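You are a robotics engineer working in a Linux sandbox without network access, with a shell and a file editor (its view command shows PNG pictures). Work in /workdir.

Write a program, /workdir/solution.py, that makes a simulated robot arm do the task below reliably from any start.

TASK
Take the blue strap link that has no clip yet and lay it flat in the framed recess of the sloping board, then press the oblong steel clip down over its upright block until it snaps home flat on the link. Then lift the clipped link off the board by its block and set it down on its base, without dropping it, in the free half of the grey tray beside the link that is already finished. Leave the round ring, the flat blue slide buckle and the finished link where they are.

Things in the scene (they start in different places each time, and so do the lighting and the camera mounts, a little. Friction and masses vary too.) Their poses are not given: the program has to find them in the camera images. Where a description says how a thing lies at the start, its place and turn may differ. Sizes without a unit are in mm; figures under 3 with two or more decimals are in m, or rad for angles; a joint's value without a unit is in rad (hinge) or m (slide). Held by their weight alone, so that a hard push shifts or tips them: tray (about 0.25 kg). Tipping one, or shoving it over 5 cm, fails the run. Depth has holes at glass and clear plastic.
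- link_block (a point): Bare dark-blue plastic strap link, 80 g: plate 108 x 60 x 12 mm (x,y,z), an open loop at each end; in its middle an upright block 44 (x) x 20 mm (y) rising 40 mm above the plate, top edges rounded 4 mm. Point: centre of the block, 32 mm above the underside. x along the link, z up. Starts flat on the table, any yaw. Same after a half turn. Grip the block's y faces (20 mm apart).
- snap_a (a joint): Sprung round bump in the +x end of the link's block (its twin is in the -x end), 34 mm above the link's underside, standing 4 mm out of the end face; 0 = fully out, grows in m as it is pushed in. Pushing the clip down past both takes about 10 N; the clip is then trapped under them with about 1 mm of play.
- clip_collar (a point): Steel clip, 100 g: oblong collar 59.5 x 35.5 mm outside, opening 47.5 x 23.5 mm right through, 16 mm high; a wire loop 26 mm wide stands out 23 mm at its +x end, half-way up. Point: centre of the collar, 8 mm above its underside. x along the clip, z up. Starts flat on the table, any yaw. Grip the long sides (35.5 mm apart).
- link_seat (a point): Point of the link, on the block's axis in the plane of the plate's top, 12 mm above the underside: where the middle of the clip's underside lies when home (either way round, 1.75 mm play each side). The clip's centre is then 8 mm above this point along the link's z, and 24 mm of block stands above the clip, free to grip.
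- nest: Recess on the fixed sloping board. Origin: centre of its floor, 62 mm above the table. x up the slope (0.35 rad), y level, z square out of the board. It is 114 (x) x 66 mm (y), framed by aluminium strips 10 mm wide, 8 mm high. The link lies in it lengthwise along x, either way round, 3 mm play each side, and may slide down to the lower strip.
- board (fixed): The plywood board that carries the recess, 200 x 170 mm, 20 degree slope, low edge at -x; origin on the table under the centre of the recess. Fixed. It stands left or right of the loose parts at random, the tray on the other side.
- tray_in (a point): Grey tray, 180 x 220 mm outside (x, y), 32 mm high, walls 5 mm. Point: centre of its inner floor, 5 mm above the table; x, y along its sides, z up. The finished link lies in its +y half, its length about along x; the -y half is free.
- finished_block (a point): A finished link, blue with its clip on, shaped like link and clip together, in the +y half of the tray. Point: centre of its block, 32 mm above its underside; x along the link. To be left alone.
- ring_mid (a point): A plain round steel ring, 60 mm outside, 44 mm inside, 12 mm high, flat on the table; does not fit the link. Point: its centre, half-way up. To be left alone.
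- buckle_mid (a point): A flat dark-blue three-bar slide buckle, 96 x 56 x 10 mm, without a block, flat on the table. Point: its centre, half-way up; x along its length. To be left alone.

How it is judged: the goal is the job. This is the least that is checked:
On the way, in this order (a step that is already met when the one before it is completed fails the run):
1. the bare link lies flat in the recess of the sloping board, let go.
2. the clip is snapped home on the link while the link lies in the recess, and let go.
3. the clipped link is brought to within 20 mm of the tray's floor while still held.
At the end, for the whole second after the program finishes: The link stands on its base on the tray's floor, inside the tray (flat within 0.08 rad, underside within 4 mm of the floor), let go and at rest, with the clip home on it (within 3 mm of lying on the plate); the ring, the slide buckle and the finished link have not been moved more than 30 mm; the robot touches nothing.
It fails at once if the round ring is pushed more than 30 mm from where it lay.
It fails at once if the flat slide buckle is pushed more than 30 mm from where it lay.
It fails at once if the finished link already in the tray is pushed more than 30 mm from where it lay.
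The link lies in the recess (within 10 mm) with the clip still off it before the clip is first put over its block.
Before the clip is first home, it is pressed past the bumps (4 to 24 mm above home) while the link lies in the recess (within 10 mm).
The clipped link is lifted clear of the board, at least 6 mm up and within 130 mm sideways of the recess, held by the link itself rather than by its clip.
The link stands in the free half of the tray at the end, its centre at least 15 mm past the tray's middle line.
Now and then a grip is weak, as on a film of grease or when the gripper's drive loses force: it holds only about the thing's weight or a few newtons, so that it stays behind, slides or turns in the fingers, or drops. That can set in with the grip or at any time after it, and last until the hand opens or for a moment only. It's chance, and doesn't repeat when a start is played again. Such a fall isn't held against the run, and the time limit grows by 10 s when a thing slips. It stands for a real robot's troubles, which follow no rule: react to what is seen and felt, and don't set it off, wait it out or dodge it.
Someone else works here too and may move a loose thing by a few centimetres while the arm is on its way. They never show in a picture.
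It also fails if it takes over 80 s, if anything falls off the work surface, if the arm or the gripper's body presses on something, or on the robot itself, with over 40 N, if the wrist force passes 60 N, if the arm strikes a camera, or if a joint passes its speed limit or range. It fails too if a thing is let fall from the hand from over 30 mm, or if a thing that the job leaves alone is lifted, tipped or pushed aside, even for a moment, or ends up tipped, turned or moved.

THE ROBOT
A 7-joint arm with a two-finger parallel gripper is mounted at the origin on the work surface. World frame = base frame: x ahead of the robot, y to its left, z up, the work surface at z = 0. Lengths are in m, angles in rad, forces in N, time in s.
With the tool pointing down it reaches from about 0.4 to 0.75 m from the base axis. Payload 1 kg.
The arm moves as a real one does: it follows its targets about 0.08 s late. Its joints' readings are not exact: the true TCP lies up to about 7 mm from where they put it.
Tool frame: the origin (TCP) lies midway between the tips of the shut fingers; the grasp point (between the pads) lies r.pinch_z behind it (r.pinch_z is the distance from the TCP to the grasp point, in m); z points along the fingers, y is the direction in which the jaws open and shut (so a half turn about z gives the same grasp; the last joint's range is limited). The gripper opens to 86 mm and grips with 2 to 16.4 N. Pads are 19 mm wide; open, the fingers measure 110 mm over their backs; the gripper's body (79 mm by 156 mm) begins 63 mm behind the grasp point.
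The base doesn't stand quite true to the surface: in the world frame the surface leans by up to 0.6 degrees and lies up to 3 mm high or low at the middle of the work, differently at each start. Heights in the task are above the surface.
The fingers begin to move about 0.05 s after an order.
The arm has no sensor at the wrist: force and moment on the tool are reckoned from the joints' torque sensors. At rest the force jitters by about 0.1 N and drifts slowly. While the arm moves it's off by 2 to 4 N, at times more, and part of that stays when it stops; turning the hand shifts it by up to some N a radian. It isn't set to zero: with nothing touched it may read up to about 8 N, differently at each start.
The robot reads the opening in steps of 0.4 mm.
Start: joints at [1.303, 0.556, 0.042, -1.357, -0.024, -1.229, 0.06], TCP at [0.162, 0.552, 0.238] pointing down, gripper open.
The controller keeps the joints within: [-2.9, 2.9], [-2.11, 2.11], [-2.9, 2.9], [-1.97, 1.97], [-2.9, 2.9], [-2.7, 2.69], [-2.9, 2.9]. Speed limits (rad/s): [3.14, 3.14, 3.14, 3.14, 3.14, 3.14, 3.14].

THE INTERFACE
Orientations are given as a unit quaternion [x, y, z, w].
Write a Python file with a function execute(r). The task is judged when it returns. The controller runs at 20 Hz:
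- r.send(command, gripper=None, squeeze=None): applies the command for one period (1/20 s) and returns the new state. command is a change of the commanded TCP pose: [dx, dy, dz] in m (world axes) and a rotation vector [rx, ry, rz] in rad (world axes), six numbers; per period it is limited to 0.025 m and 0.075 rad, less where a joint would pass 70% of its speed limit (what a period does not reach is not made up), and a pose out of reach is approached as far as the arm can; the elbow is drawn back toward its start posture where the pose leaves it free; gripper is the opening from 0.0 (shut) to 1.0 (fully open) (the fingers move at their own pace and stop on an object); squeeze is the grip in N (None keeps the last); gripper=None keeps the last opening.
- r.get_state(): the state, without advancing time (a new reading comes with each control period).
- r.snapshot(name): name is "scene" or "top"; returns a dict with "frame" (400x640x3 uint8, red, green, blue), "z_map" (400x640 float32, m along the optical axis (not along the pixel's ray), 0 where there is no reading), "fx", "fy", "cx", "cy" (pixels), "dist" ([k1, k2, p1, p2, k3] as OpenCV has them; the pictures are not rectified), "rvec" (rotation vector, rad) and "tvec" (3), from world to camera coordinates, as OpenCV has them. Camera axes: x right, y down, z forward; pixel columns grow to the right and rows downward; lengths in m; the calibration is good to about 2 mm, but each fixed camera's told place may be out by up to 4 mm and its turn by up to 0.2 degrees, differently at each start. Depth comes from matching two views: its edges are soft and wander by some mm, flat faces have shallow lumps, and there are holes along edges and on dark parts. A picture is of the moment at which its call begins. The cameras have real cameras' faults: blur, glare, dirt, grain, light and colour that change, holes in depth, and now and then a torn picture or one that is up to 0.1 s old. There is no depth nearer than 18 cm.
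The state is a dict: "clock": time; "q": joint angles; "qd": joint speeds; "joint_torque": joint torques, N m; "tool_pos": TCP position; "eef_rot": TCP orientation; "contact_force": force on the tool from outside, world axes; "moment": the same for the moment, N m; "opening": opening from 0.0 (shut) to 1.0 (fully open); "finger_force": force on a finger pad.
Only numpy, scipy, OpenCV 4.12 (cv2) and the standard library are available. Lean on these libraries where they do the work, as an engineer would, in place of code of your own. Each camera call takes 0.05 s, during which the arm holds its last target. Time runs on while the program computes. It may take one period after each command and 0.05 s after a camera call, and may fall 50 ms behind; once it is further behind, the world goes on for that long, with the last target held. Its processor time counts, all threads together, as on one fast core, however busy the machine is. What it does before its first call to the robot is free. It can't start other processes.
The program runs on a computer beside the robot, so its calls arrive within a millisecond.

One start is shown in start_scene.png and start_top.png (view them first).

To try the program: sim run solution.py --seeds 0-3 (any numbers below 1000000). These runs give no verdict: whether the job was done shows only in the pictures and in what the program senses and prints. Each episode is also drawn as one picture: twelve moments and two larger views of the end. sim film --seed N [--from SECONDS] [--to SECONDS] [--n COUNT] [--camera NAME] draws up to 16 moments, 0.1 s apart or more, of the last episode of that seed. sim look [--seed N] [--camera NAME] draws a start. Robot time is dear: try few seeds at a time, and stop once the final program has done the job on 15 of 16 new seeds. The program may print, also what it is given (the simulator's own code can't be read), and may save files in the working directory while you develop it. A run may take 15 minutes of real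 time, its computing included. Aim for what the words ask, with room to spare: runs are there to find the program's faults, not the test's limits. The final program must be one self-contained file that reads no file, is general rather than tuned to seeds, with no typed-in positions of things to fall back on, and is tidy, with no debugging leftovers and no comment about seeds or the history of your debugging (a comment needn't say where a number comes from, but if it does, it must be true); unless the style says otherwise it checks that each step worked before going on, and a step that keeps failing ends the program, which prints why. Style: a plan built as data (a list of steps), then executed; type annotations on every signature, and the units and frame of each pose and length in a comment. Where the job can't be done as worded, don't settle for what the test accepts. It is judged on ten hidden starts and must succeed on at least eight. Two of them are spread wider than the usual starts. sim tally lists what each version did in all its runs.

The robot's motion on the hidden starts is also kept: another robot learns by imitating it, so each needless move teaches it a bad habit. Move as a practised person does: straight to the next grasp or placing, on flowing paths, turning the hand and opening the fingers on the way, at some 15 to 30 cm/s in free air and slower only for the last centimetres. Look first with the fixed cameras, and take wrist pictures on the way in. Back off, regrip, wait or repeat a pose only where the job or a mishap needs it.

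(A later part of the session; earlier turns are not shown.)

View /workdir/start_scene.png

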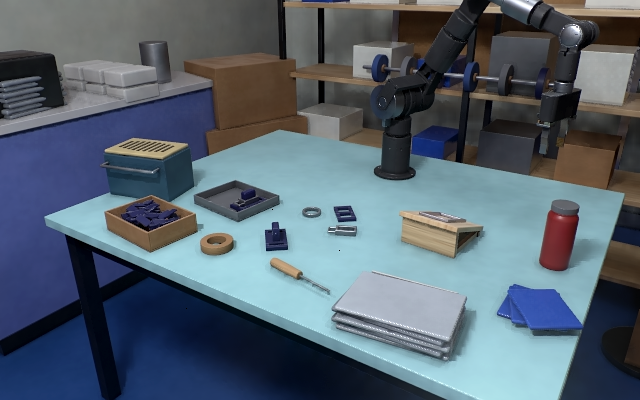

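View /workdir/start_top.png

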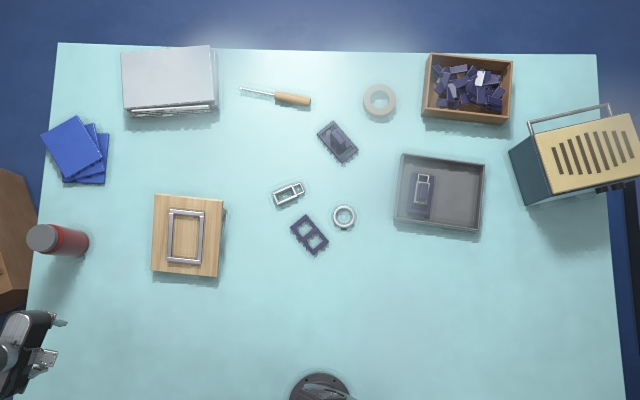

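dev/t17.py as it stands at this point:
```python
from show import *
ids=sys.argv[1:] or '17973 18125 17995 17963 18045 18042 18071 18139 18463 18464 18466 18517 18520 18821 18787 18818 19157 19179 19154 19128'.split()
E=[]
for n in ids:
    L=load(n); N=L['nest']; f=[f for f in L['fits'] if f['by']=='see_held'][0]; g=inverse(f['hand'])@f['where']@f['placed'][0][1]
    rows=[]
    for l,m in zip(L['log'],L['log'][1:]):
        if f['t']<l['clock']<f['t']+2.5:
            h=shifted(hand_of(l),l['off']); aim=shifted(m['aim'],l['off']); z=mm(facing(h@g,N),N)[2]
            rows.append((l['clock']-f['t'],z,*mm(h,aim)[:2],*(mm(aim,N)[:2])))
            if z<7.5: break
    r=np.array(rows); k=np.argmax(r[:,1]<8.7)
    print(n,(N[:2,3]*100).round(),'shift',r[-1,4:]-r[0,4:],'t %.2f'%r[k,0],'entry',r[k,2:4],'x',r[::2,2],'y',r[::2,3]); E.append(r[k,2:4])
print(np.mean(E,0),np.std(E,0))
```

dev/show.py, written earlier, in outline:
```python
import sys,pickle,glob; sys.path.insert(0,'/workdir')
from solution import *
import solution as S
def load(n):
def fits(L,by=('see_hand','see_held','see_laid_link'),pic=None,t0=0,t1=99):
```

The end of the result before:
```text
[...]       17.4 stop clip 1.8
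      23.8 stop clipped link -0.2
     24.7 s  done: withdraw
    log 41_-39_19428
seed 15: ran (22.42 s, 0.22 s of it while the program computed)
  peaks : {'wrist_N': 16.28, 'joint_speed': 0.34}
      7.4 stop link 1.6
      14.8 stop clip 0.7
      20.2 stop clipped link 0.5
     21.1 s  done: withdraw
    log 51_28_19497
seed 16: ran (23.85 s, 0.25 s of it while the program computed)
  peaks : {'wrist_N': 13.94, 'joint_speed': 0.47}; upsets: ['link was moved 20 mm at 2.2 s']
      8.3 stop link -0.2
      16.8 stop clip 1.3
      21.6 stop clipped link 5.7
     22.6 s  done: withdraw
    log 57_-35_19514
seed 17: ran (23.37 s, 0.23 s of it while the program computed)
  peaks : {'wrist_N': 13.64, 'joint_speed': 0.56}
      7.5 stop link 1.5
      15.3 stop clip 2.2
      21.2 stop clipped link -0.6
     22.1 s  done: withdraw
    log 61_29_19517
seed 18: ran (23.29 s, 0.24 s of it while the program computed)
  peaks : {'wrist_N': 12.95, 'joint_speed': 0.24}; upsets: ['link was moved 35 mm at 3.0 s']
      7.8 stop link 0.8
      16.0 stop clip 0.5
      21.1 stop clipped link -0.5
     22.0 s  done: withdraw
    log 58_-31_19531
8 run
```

```bash
cd /workdir/dev && python3 t17.py 19417 19410 19451 19428 19497 19514 19517 19531; python3 t9.py 19417 19451 19514 19531; cat t9.py; ls ../pics | tail -30
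```

View /workdir/pics/plot.png

```text
19417 [60. 36.] shift [1.9 0.2] t 0.85 entry [0.1 0.1] x [-0.9 -1.2 -1.2  1.7 -0.1  0.6  1.   0.9  0.1] y [-0.1  1.  -0.6  0.   0.2  0.4  0.2  0.4  0.1]
19410 [ 60. -24.] shift [3.5 4.7] t 1.00 entry [ 1.3 -0.1] x [-0.2 -1.  -1.1  0.1 -0.   0.6  0.5  0.5  1.6  1.2  1.6] y [-0.  -2.9 -3.9 -1.6 -0.7  1.3  2.4  1.   0.1  0.1 -0.4]
19451 [ 36. -34.] shift [5.7 4.9] t 0.65 entry [1.2 0.2] x [-0.3 -2.2 -3.4 -0.7 -0.3  0.5  1.2] y [-0.6 -3.1 -3.6 -1.3 -1.1 -0.7  0.2]
19428 [ 41. -40.] shift [5.6 3.7] t 0.85 entry [-0.2  0.3] x [-0.1 -2.5 -2.3 -1.7 -0.2  1.   0.1  0.  -0.2] y [-0.5 -2.5 -1.5 -1.2  0.3  1.1  0.6  0.2  0.3]
19497 [51. 28.] shift [ 2.3 -0.7] t 0.85 entry [0.2 0.4] x [ 0.2 -0.9 -0.1  0.8  0.1  0.7  0.8  0.6  0.2] y [ 0.3  1.7 -0.6 -0.2  0.8  0.9  1.2  1.1  0.4]
19514 [ 57. -36.] shift [3.8 5.4] t 0.90 entry [ 0.1 -0.2] x [ 0.3 -0.2 -1.3  0.2  1.1  1.3  0.8  0.1  0.7 -0.4] y [-0.9 -3.8 -4.  -2.9 -1.5  1.   1.4  0.3 -0.6  0. ]
19517 [62. 30.] shift [ 0.5 -1.3] t 0.80 entry [0.2 0.2] x [0.5 1.6 2.7 1.7 0.8 0.6 0.5 0.3 0.2] y [0.7 3.1 2.  0.4 0.7 0.5 0.1 0.2 0.1]
19531 [ 58. -32.] shift [1.7 2.3] t 0.75 entry [0.5 1.5] x [-0.4 -0.5 -0.3 -0.5 -0.2  0.1  0.3  0.5] y [ 0.7 -2.3 -2.3 -1.6 -0.7  0.1  0.8  1.5]
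[0.4 0.3] [0.5 0.5]
from show import *
def series(L):
    lg=L['log']; s0=L['shots'][0]['state']; sent=pose(START_TCP,(0,0,yaw_of(hand_of(s0)))); S_=[]; 
    for l in lg: sent=moved(sent,l['order']); S_.append(sent)
    t=np.array([l['clock'] for l in lg]); P=np.array([s[:3,3] for s in S_]); A=np.array([m['aim'][:3,3] for m in lg[1:]+lg[-1:]])
    tt=[];PP=[]
    for k in range(len(t)):
        if k and t[k]-t[k-1]>.06: tt.append(t[k]-.05); PP.append(P[k-1])
        tt.append(t[k]); PP.append(P[k])
    PP=np.array(PP); D=np.array([np.interp(t-.078,tt,PP[:,a]) for a in range(3)]).T
    return t,(np.array([l['tool_pos'] for l in lg])-D)*1e3,(P-A)*1e3,np.gradient(P,t,axis=0),np.array([l['q'][3] for l in lg])
ims=[]
for n in sys.argv[1:]:
    L=load(n); t,e,tr,v,q4=series(L); im=np.full((330,1900,3),255,np.uint8); X=lambda t:(t*75).astype(int)
    for y in range(-8,9,2): cv2.line(im,(0,165-y*18),(1900,165-y*18),(220,)*3 if y else (0,0,0))
    for s in range(25): cv2.putText(im,str(s),(s*75,325),0,.4,(0,0,0))
    for a,c in enumerate([(0,0,255),(0,160,0),(255,0,0)]):
        cv2.polylines(im,[np.c_[X(t),165-e[:,a]*18].astype(np.int32)],0,c,2); cv2.polylines(im,[np.c_[X(t),165-tr[:,a]*18].astype(np.int32)],0,c,1)
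    cv2.polylines(im,[np.c_[X(t),320-np.linalg.norm(v,axis=1)*300].astype(np.int32)],0,(0,0,0),1)
    for s in L['shots']: cv2.circle(im,(int(s['state']['clock']*75),10),3,(0,0,0),-1)
    cv2.putText(im,n,(5,30),0,.6,(0,0,0)); ims.append(im)
cv2.imwrite('pics/plot.png',np.vstack(ims))
film_45_5.png
film_45_6.png
film_45_7.png
film_45_8.png
film_49_5.png
film_49_6.png
film_49_7.png
film_49_8.png
film_57_12.png
film_57_13.png
film_57_14.png
film_57_15.png
film_57_16.png
film_57_17.png
film_57_18.png
film_57_6.png
fit.png
fit_a.png
link.png
look_1.png
look_2.png
part_0_5.png
part_1_5.png
part_2_7.png
part_3_6.png
part_4_8.png
part_5_6.png
plot.png
scene.png
top.png
```

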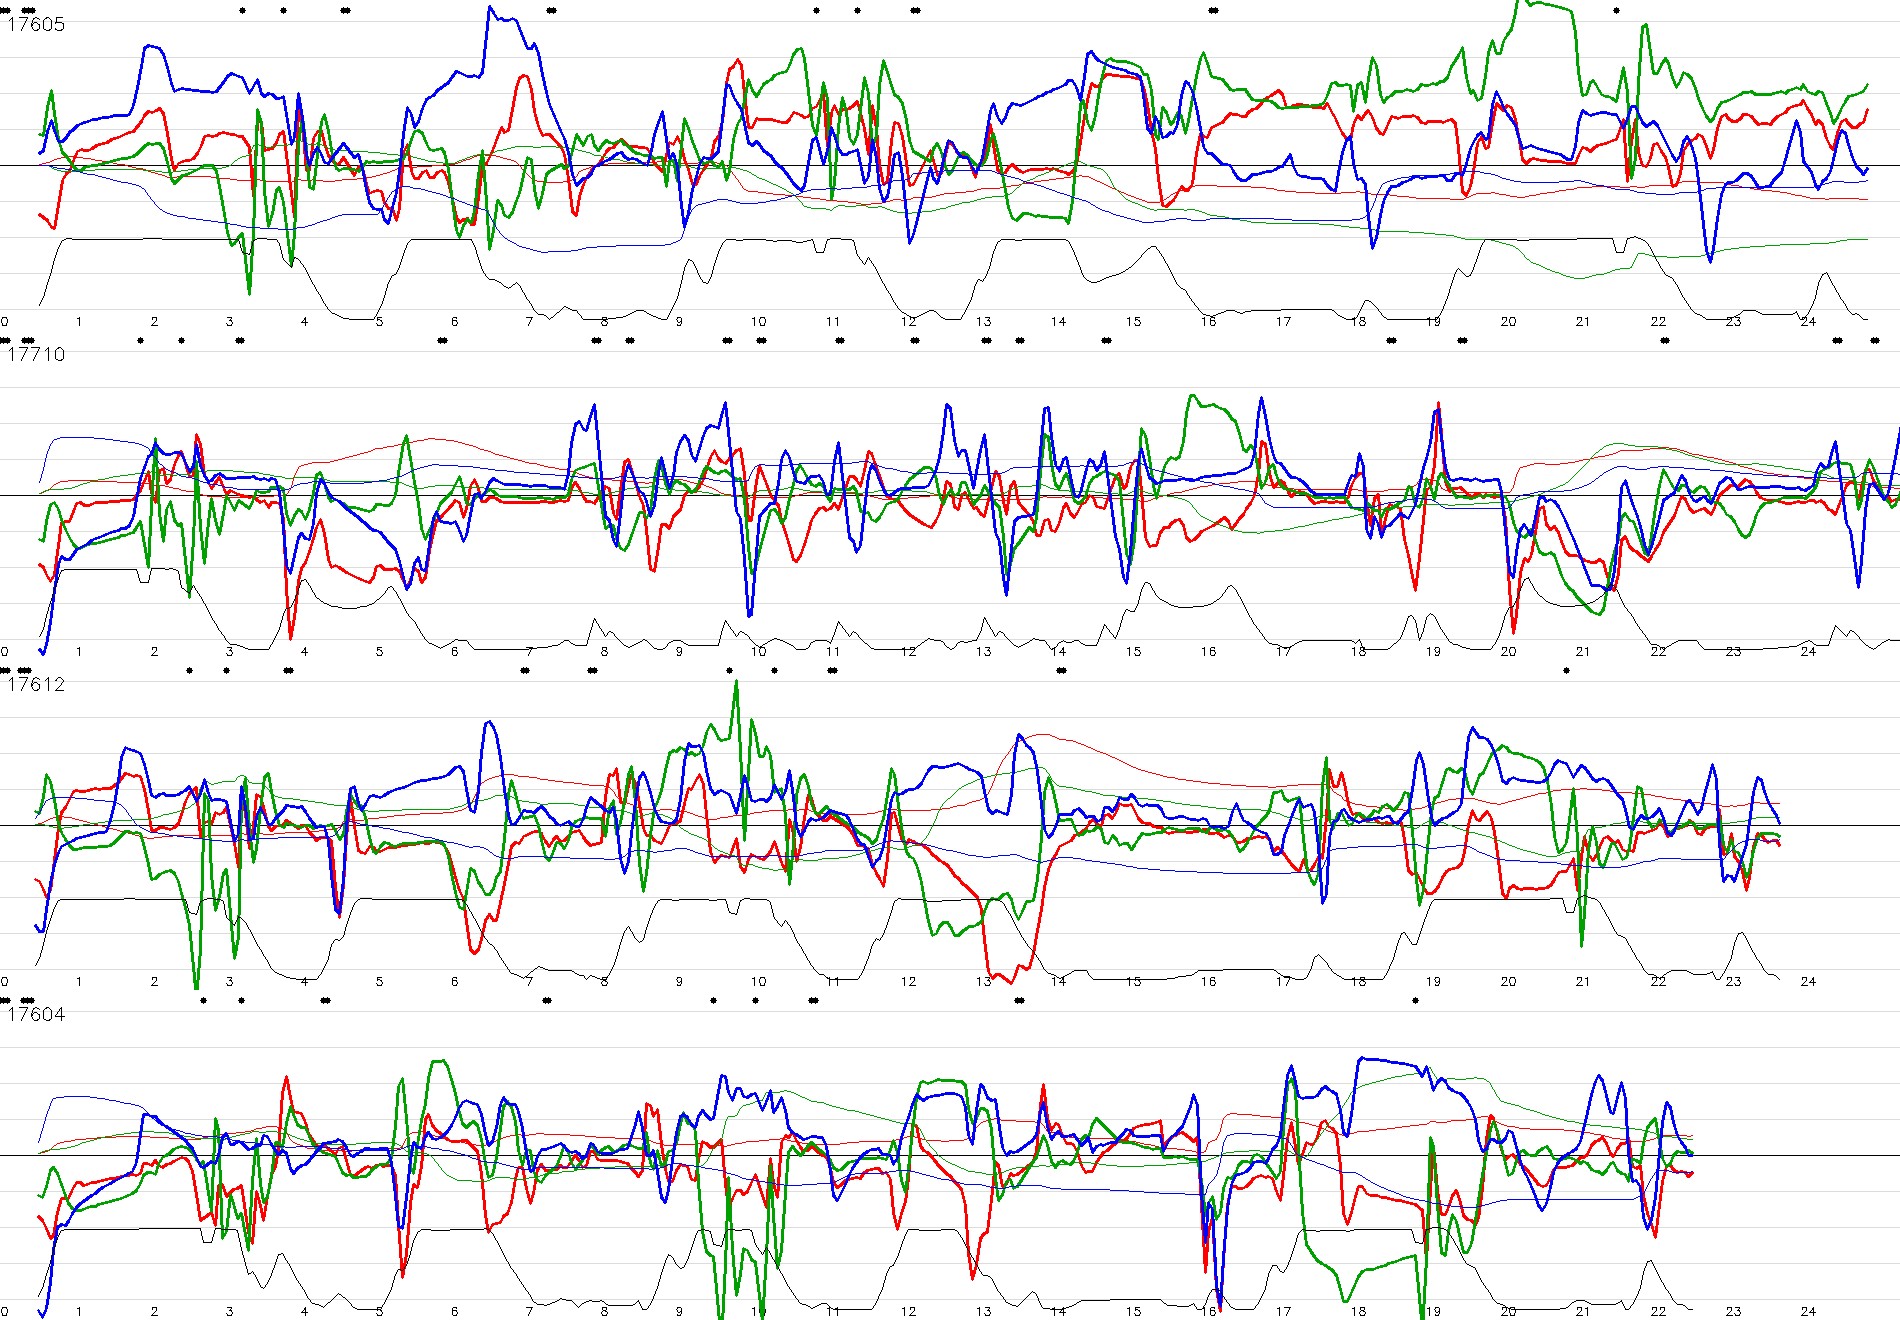

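```bash
cd /workdir/dev && cat > t18.py <<'E'
from show import *
ims=[]
for n in sys.argv[1:]:
    L=load(n); lg=L['log']; t=np.array([l['clock'] for l in lg]); P=np.array([l['tool_pos'] for l in lg]); v=np.linalg.norm(np.diff(P,axis=0),axis=1)/np.diff(t)
    R=Rotation.from_quat([l['eef_rot'] for l in lg]); w=(R[1:]*R[:-1].inv()).magnitude()/np.diff(t)
    im=np.full((260,1900,3),255,np.uint8); X=lambda t:(t*70).astype(int)
    for y in range(0,4): cv2.line(im,(0,240-y*70),(1900,240-y*70),(210,)*3)
    for s in range(27): cv2.putText(im,str(s),(s*70,255),0,.4,(0,0,0))
    for y,tt,c in((v*700,t[1:],(0,0,0)),(P[:,2]*700,t,(255,0,0)),(w*100,t[1:],(0,160,0)),(np.array([l['opening'] for l in lg])*60,t,(0,0,255))): cv2.polylines(im,[np.c_[X(tt),240-y].astype(np.int32)],0,c,2 if c==(0,0,0) else 1)
    for s in L['shots']: cv2.circle(im,(int(s['state']['clock']*70),10),3,(0,0,0),-1)
    cv2.putText(im,n,(5,30),0,.6,(0,0,0)); ims.append(im)
cv2.imwrite('/workdir/pics/plot.png',np.vstack(ims))
E
python3 t18.py 19417 19451 19514 19531 19497
```

View /workdir/pics/plot.png

View /workdir/pics/film_57_16.png

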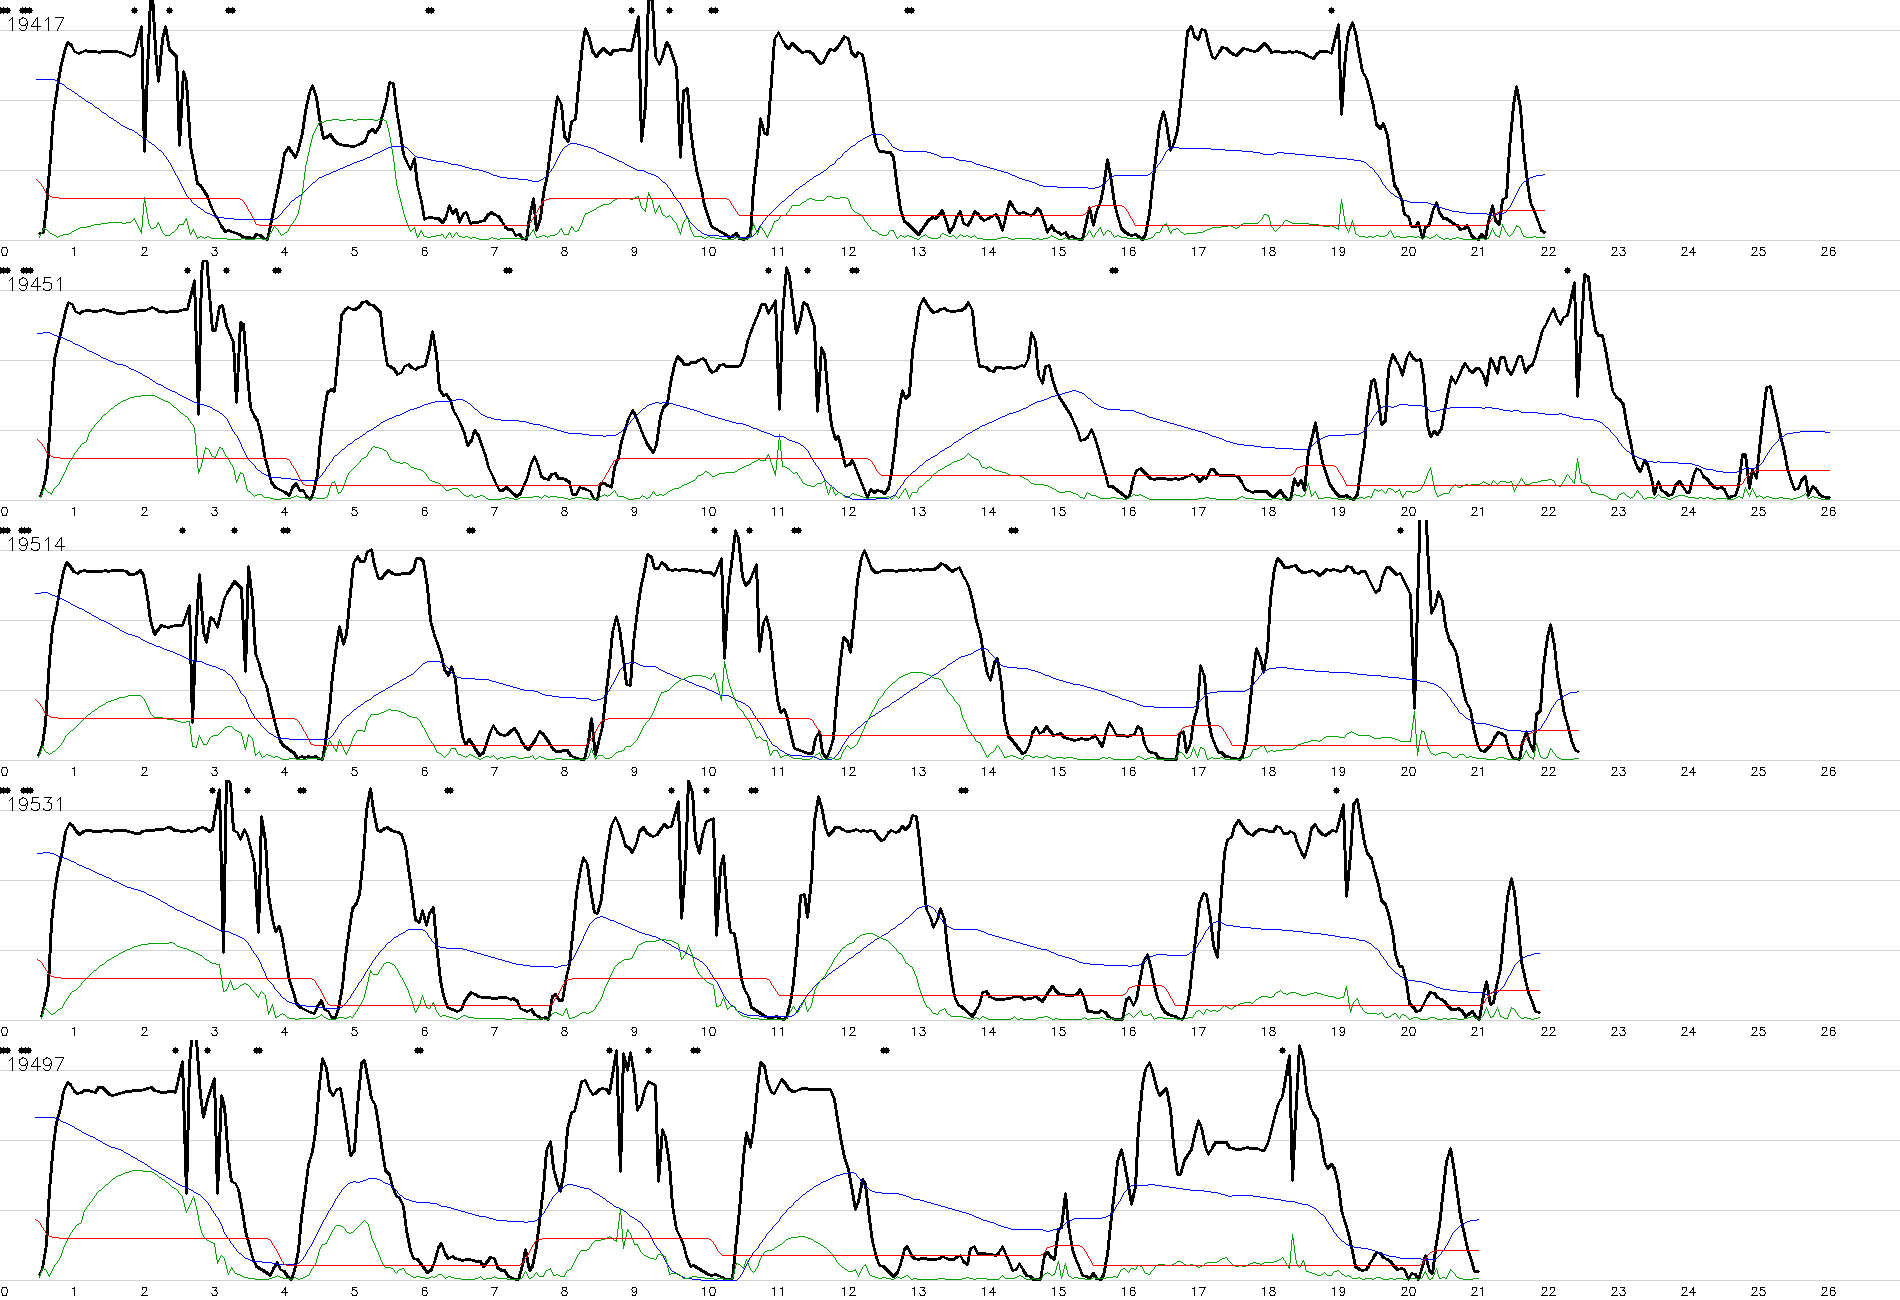

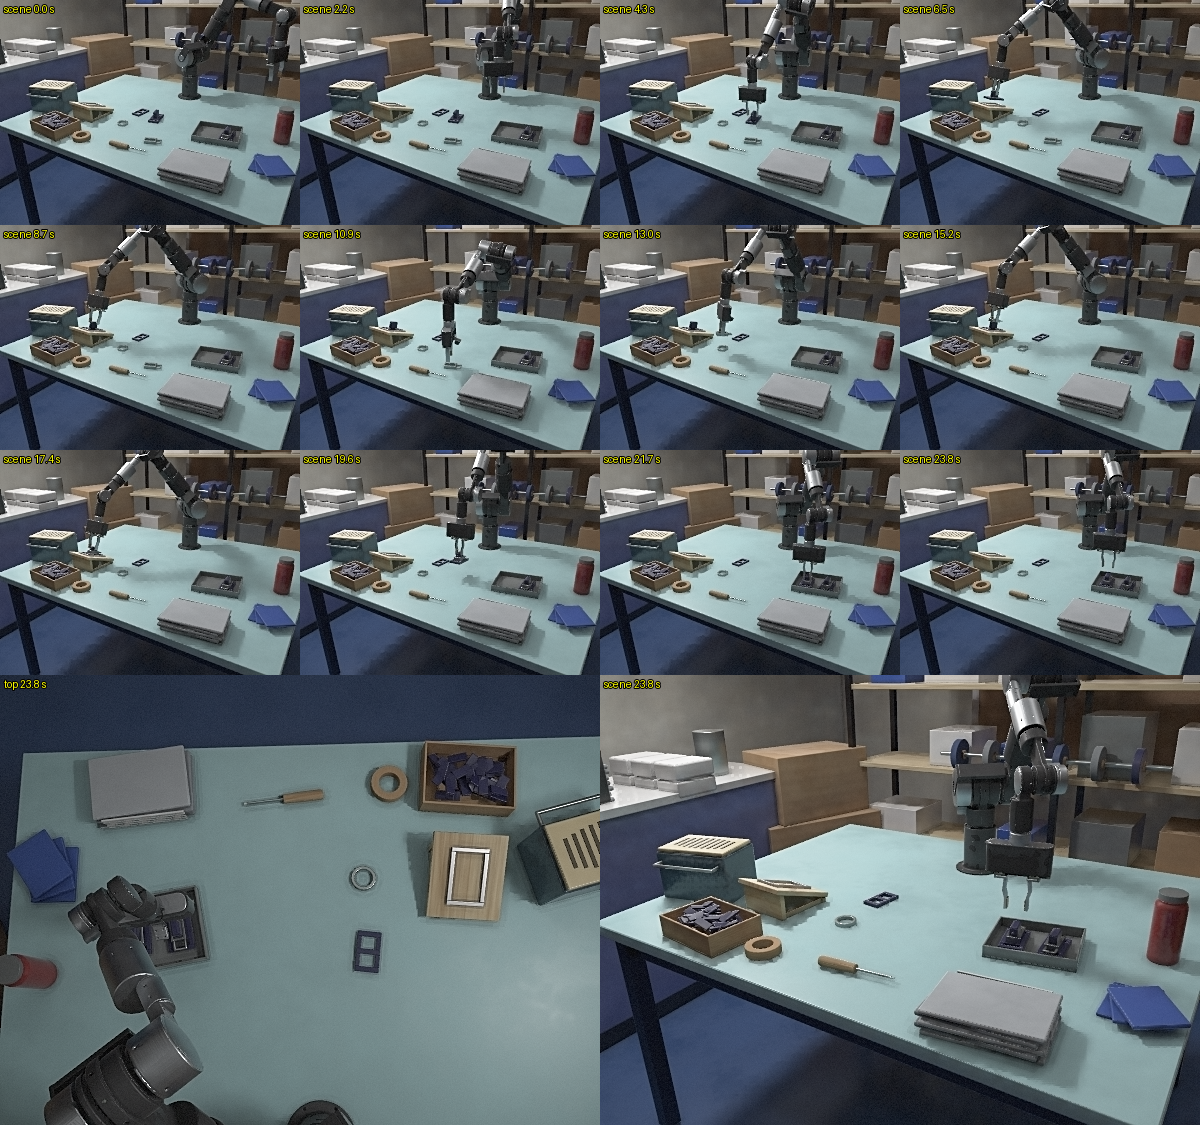

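```bash
cd /workdir/dev && python3 - <<'E'
from show import *
L=load('19514'); T=facing(L['tray']@FREE_SPOT,L['nest'])
for l in L['log']:
    if 17.3<l['clock']<18.3 or 20.9<l['clock']<22:
        h=shifted(hand_of(l),l['off']); R=T if l['clock']>20.5 else L['nest']
        print('%.2f'%l['clock'],'hand',mm(h,R)[:3],'F',l['contact_force']@R[:3,:3],'gap %.1f ff %.1f'%(l['opening']*86,l['finger_force']))
print(T[:3,3],L['table'][:3,2:])
trace(load('19451'),16,18.6,2)
fits(load('19451'))
E
```

```bash
cd /workdir && time sim look --seed 200 --camera top; sim look --help 2>&1 | head
```

```text
17.35 hand [-1.1 -1.7 33.2] F [-3.1  2.7  1.7] gap 49.9 ff 0.0
17.40 hand [-1.2 -1.6 33.7] F [-2.7  3.   1.7] gap 49.9 ff 0.0
17.45 hand [-1.7 -1.3 33.7] F [-2.2  2.5  1.3] gap 45.9 ff 0.0
17.50 hand [-1.9 -1.3 33.6] F [-1.7  2.4  1.5] gap 38.8 ff 0.0
17.55 hand [-2.1 -1.3 33.8] F [-2.2  2.5  1.6] gap 30.1 ff 0.0
17.60 hand [-2.1 -1.2 33.9] F [-2.1  3.8  1.1] gap 21.2 ff 0.0
17.65 hand [-2.1 -1.1 33.9] F [-1.8  2.3  1.5] gap 20.1 ff 16.4
17.70 hand [ 4.3  3.1 34.8] F [-1.6  2.4  0.8] gap 20.1 ff 16.4
17.75 hand [ 4.2  3.3 35. ] F [-0.8  1.8 -1.2] gap 20.1 ff 16.4
17.80 hand [ 4.   3.9 36.2] F [-0.6  1.8 -2. ] gap 20.1 ff 16.4
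17.85 hand [ 4.   5.1 39.7] F [-0.5  2.1 -3.4] gap 20.1 ff 16.4
17.90 hand [ 3.4  6.4 45.9] F [-1.1  2.2 -2.2] gap 20.1 ff 16.4
17.95 hand [ 1.   7.4 53.4] F [-3.9  2.8 -2. ] gap 20.1 ff 16.4
18.00 hand [ 1.1  6.2 60.5] F [-3.7  1.6 -0.8] gap 20.1 ff 16.4
18.05 hand [ 0.6  6.5 66.7] F [-1.9  0.3  0.1] gap 20.1 ff 16.4
18.10 hand [-2.1 12.5 71. ] F [-2.6  0.6  0.1] gap 20.1 ff 16.4
18.15 hand [-4.9 23.5 73.3] F [-2.9  0.8  0.6] gap 20.1 ff 16.4
18.20 hand [-6.9 36.9 75. ] F [-3.8  0.1 -2.1] gap 20.1 ff 16.4
18.25 hand [-8.9 51.  76.7] F [-2.2  1.9 -0.7] gap 20.1 ff 16.4
20.95 hand [ 2.6 -0.9 56.8] F [-1.9  1.4 -0.7] gap 20.1 ff 16.4
21.00 hand [ 1.7 -0.2 53.5] F [-2.3  1.7 -1. ] gap 20.1 ff 16.4
21.05 hand [ 1.2  0.2 51.2] F [-3.2  2.1 -0.9] gap 20.1 ff 16.4
21.10 hand [ 1.4  0.  50.1] F [-2.3  2.9 -1. ] gap 20.1 ff 16.4
21.15 hand [ 1.7 -0.3 49.6] F [-2.7  2.3 -0.7] gap 20.1 ff 16.4
21.20 hand [ 1.8 -0.  49. ] F [-2.8  2.1 -0.1] gap 20.1 ff 16.4
21.25 hand [ 1.5  0.3 48.3] F [-2.7  2.4 -0.1] gap 20.1 ff 16.4
21.30 hand [ 1.5  0.3 47.2] F [-2.6  2.   0.2] gap 20.1 ff 16.4
21.35 hand [ 1.7  0.1 45.6] F [-2.1  2.2  0.4] gap 20.1 ff 16.4
21.40 hand [ 1.3 -0.2 43.7] F [-2.6  1.6 -0.8] gap 20.1 ff 16.4
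21.45 hand [ 0.9  0.1 41.9] F [-2.4  1.9 -1.2] gap 20.1 ff 16.4
21.50 hand [ 0.7  0.5 40.3] F [-2.   1.8  0.4] gap 20.1 ff 16.4
21.55 hand [ 1.   0.7 39.6] F [-2.9  1.6  5.3] gap 20.1 ff 16.4
21.60 hand [ 1.2  0.7 39.6] F [-4.   1.5  8.7] gap 20.1 ff 16.4
21.65 hand [ 1.3  0.7 39.5] F [-4.1  0.8 10.9] gap 20.1 ff 16.4
21.70 hand [ 1.3  0.7 39.5] F [-3.7  1.4 10. ] gap 20.1 ff 16.4
21.75 hand [ 1.2  1.  38.3] F [-2.   1.9  1.2] gap 24.0 ff 0.0
21.80 hand [-0.5  0.3 37.4] F [-3.3  1.4  0.3] gap 31.2 ff 0.0
21.85 hand [ 0.2  0.4 38.5] F [-2.9  2.3  1.4] gap 38.0 ff 0.0
21.90 hand [ 0.5  0.5 39. ] F [-1.9  3.5  1.2] gap 40.6 ff 0.0
21.95 hand [-2.4 -0.9 39.6] F [-3.9  2.1  0.2] gap 41.6 ff 0.0
[0.5 0.3 0. ] [[0. 0.]
 [0. 0.]
 [1. 0.]]
16.14 hand [-2.5 -1.6 70.  -0.8 -1.   1.1] err [ 2.3 -0.2  2.4] F [ 0.3  6.4 -0.9] gap 35.5 ff 16.4
16.24 hand [-3.  -3.8 67.5 -4.  -2.8  0.6] err [ 2.2 -2.3  3. ] F [-0.3  5.4 -0.6] gap 35.5 ff 16.4
16.34 hand [-4.7 -2.7 63.9 -1.2 -0.5 -0.8] err [ 0.5 -1.1  2.4] F [-0.3  5.4 -0.8] gap 35.5 ff 16.4
16.44 hand [-4.8 -2.2 60.7 -0.5 -0.3 -0.7] err [ 0.4 -0.7  2.1] F [ 0.7  6.1 -0.2] gap 35.5 ff 16.4
16.54 hand [-5.2 -2.2 57.8 -0.6  0.1 -1.2] err [-0.  -0.7  2.2] F [ 0.5  5.7 -0.8] gap 35.5 ff 16.4
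16.64 hand [-5.3 -1.9 54.7 -0.   0.3 -1.2] err [-0.1 -0.3  2.1] F [ 1.3  6.7 -0.4] gap 35.5 ff 16.4
16.74 hand [-5.4 -1.9 51.7 -0.1  0.5 -1.3] err [-0.3 -0.3  2.1] F [ 1.4  6.4 -0.7] gap 35.5 ff 16.4
16.84 hand [-5.4 -1.8 48.7 -0.   0.5 -1.4] err [-0.3 -0.3  2.1] F [ 0.2  6.7 -0.8] gap 35.5 ff 16.4
16.94 hand [-5.4 -1.8 45.5 -0.1  0.4 -1.3] err [-0.3 -0.2  2.5] F [ 1.5  6.4 -0.7] gap 35.5 ff 16.4
17.04 hand [-5.5 -1.7 42.   0.1  0.6 -1.4] err [-0.3 -0.2  2.4] F [ 0.9  5.4 -1.5] gap 35.5 ff 16.4
17.14 hand [-5.2 -1.8 39.   0.1 -0.4 -1.4] err [ 0.  -0.3  2.9] F [1.2 6.9 2.1] gap 35.5 ff 16.4
17.24 hand [-5.5 -2.  35.9 -0.2 -0.1 -1.8] err [-0.4 -0.5  3.3] F [-0.4  7.8  5.2] gap 35.5 ff 16.4
17.34 hand [-6.1 -2.  31.5 -0.9  1.4 -1.4] err [-0.9 -0.5  2.4] F [-0.6  6.7  1.5] gap 35.5 ff 16.4
17.44 hand [-6.2 -2.  27.9 -0.6  1.7 -1.5] err [-1.  -0.4  2.3] F [-0.4  6.5  2.4] gap 35.5 ff 16.4
17.54 hand [-6.2 -1.9 24.4 -0.3  1.7 -1.6] err [-1.  -0.3  2.3] F [-0.8  5.6  2.8] gap 35.5 ff 16.4
17.64 hand [-6.  -1.7 20.9 -0.   1.4 -1.8] err [-0.8 -0.2  1.3] F [-0.8  5.2  1.2] gap 35.5 ff 16.4
17.74 hand [-5.3 -0.7 18.4  2.   0.8 -0.9] err [-0.1  0.8  0.3] F [ 0.3  5.1 -1.5] gap 35.5 ff 16.4
17.84 hand [-4.8 -0.8 17.2  1.6  0.  -0.8] err [0.3 0.7 0.4] F [-1.1  5.1 -1.1] gap 35.5 ff 16.4
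17.94 hand [-5.2 -1.3 16.3  0.5  0.3 -0.9] err [-0.1  0.2  0.8] F [-0.6  5.7 -0.2] gap 35.5 ff 16.4
18.04 hand [-5.2 -1.5 15.1  0.2  0.1 -0.9] err [0.  0.1 0.9] F [-1.1  5.7 -0. ] gap 35.5 ff 16.4
18.14 hand [-5.3 -1.6 14.2  0.5  0.1 -0.8] err [-0.2 -0.   1.3] F [-0.8  6.1  2.7] gap 35.5 ff 16.4
18.24 hand [-5.3 -1.8 13.7  0.4 -0.6 -0.6] err [-0.1 -0.3  2.1] F [-1.4  6.8  7.7] gap 35.5 ff 16.4
18.34 hand [-5.4 -1.8 12.7  0.9 -0.5 -0.3] err [-0.2 -0.3  2.4] F [-1.4  8.6 13.8] gap 35.5 ff 16.4
18.44 hand [-5.4 -1.8 12.7  0.9 -0.8 -0.2] err [-0.3 -0.3 -1. ] F [-1.7  8.8 14.7] gap 35.5 ff 16.4
18.54 hand [-4.9 -1.1 11.2  1.4 -0.3 -3.9] err [ 0.2  0.4 -2.5] F [ 0.2  6.2 -0.2] gap 45.9 ff 0.0
4.03 see_hand HAND ['s', 't'] sup 0.68 d [-0.1  1.3  0.7 -0.   0.   0. ] at [553.3  -9.3  39.3] nest off [0. 0. 0.]
7.33 see_hand HAND ['s', 't'] sup 0.64 d [ 0.6  0.5  2.4  0.  -0.   0. ] at [ 344.7 -338.6  115.9] nest off [11.1  1.4  8. ]
7.33 see_held LINK ['s', 't'] sup 0.63 d [ 1.5 -1.2  1.   0.  -7.5 -0.6] at [ 348.7 -340.3   86.6] nest [-7.4 -5.5 24.9 -0.3 -7.8 -0.2]
7.33 see_held LINK ['s', 't'] sup 0.72 d [ 2.3 -0.2  0.4 -0.  23.2  0.1] at [ 349.4 -340.8   86.6] nest [ -6.7  -5.9  24.6  -0.3 -57.    0.5]
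12.28 see_hand HAND ['s', 't'] sup 0.71 d [-0.1  0.6  0.4 -0.  -0.   0. ] at [578.6 113.6   8.5] nest off [11.1  1.4  8. ]
12.28 see_laid_link LINK ['s', 't'] sup 0.70 d [ -1.2   0.4  -0.8 -12.5   2.6   0.5] at [ 361.  -337.5   63.6] nest [ -4.2  -1.1  -0.8 -12.5   2.6   0.5]
15.99 see_hand HAND ['s', 't'] sup 0.63 d [ 0.9  0.9  2.4  0.  -0.  -0. ] at [ 338.3 -334.8  131.2] nest off [ 4.2 -1.6  2.6]
15.99 see_held CLIP ['s', 't'] sup 0.46 d [2.8 0.3 1.1 0.  1.3 0.7] at [ 342.2 -335.   128.6] nest [ 0.2 -0.9 66.8 -0.1  1.2  0.9]
15.99 see_held CLIP ['s', 't'] sup 0.50 d [  0.5  -0.6  -0.4  -0.  -31.2  -0.2] at [ 341.5 -334.3  130.6] nest [ 0.1 -0.3 69.  -0.1 48.6  0.1]
```

```text
picture: /workdir/pics/look_4.png
usage: sim look [-h] [--seed SEED] [--camera CAMERA]

options:
  -h, --help       show this help message and exit
  --seed SEED
  --camera CAMERA

real	0m6.487s
user	0m0.072s
sys	0m0.028s
```

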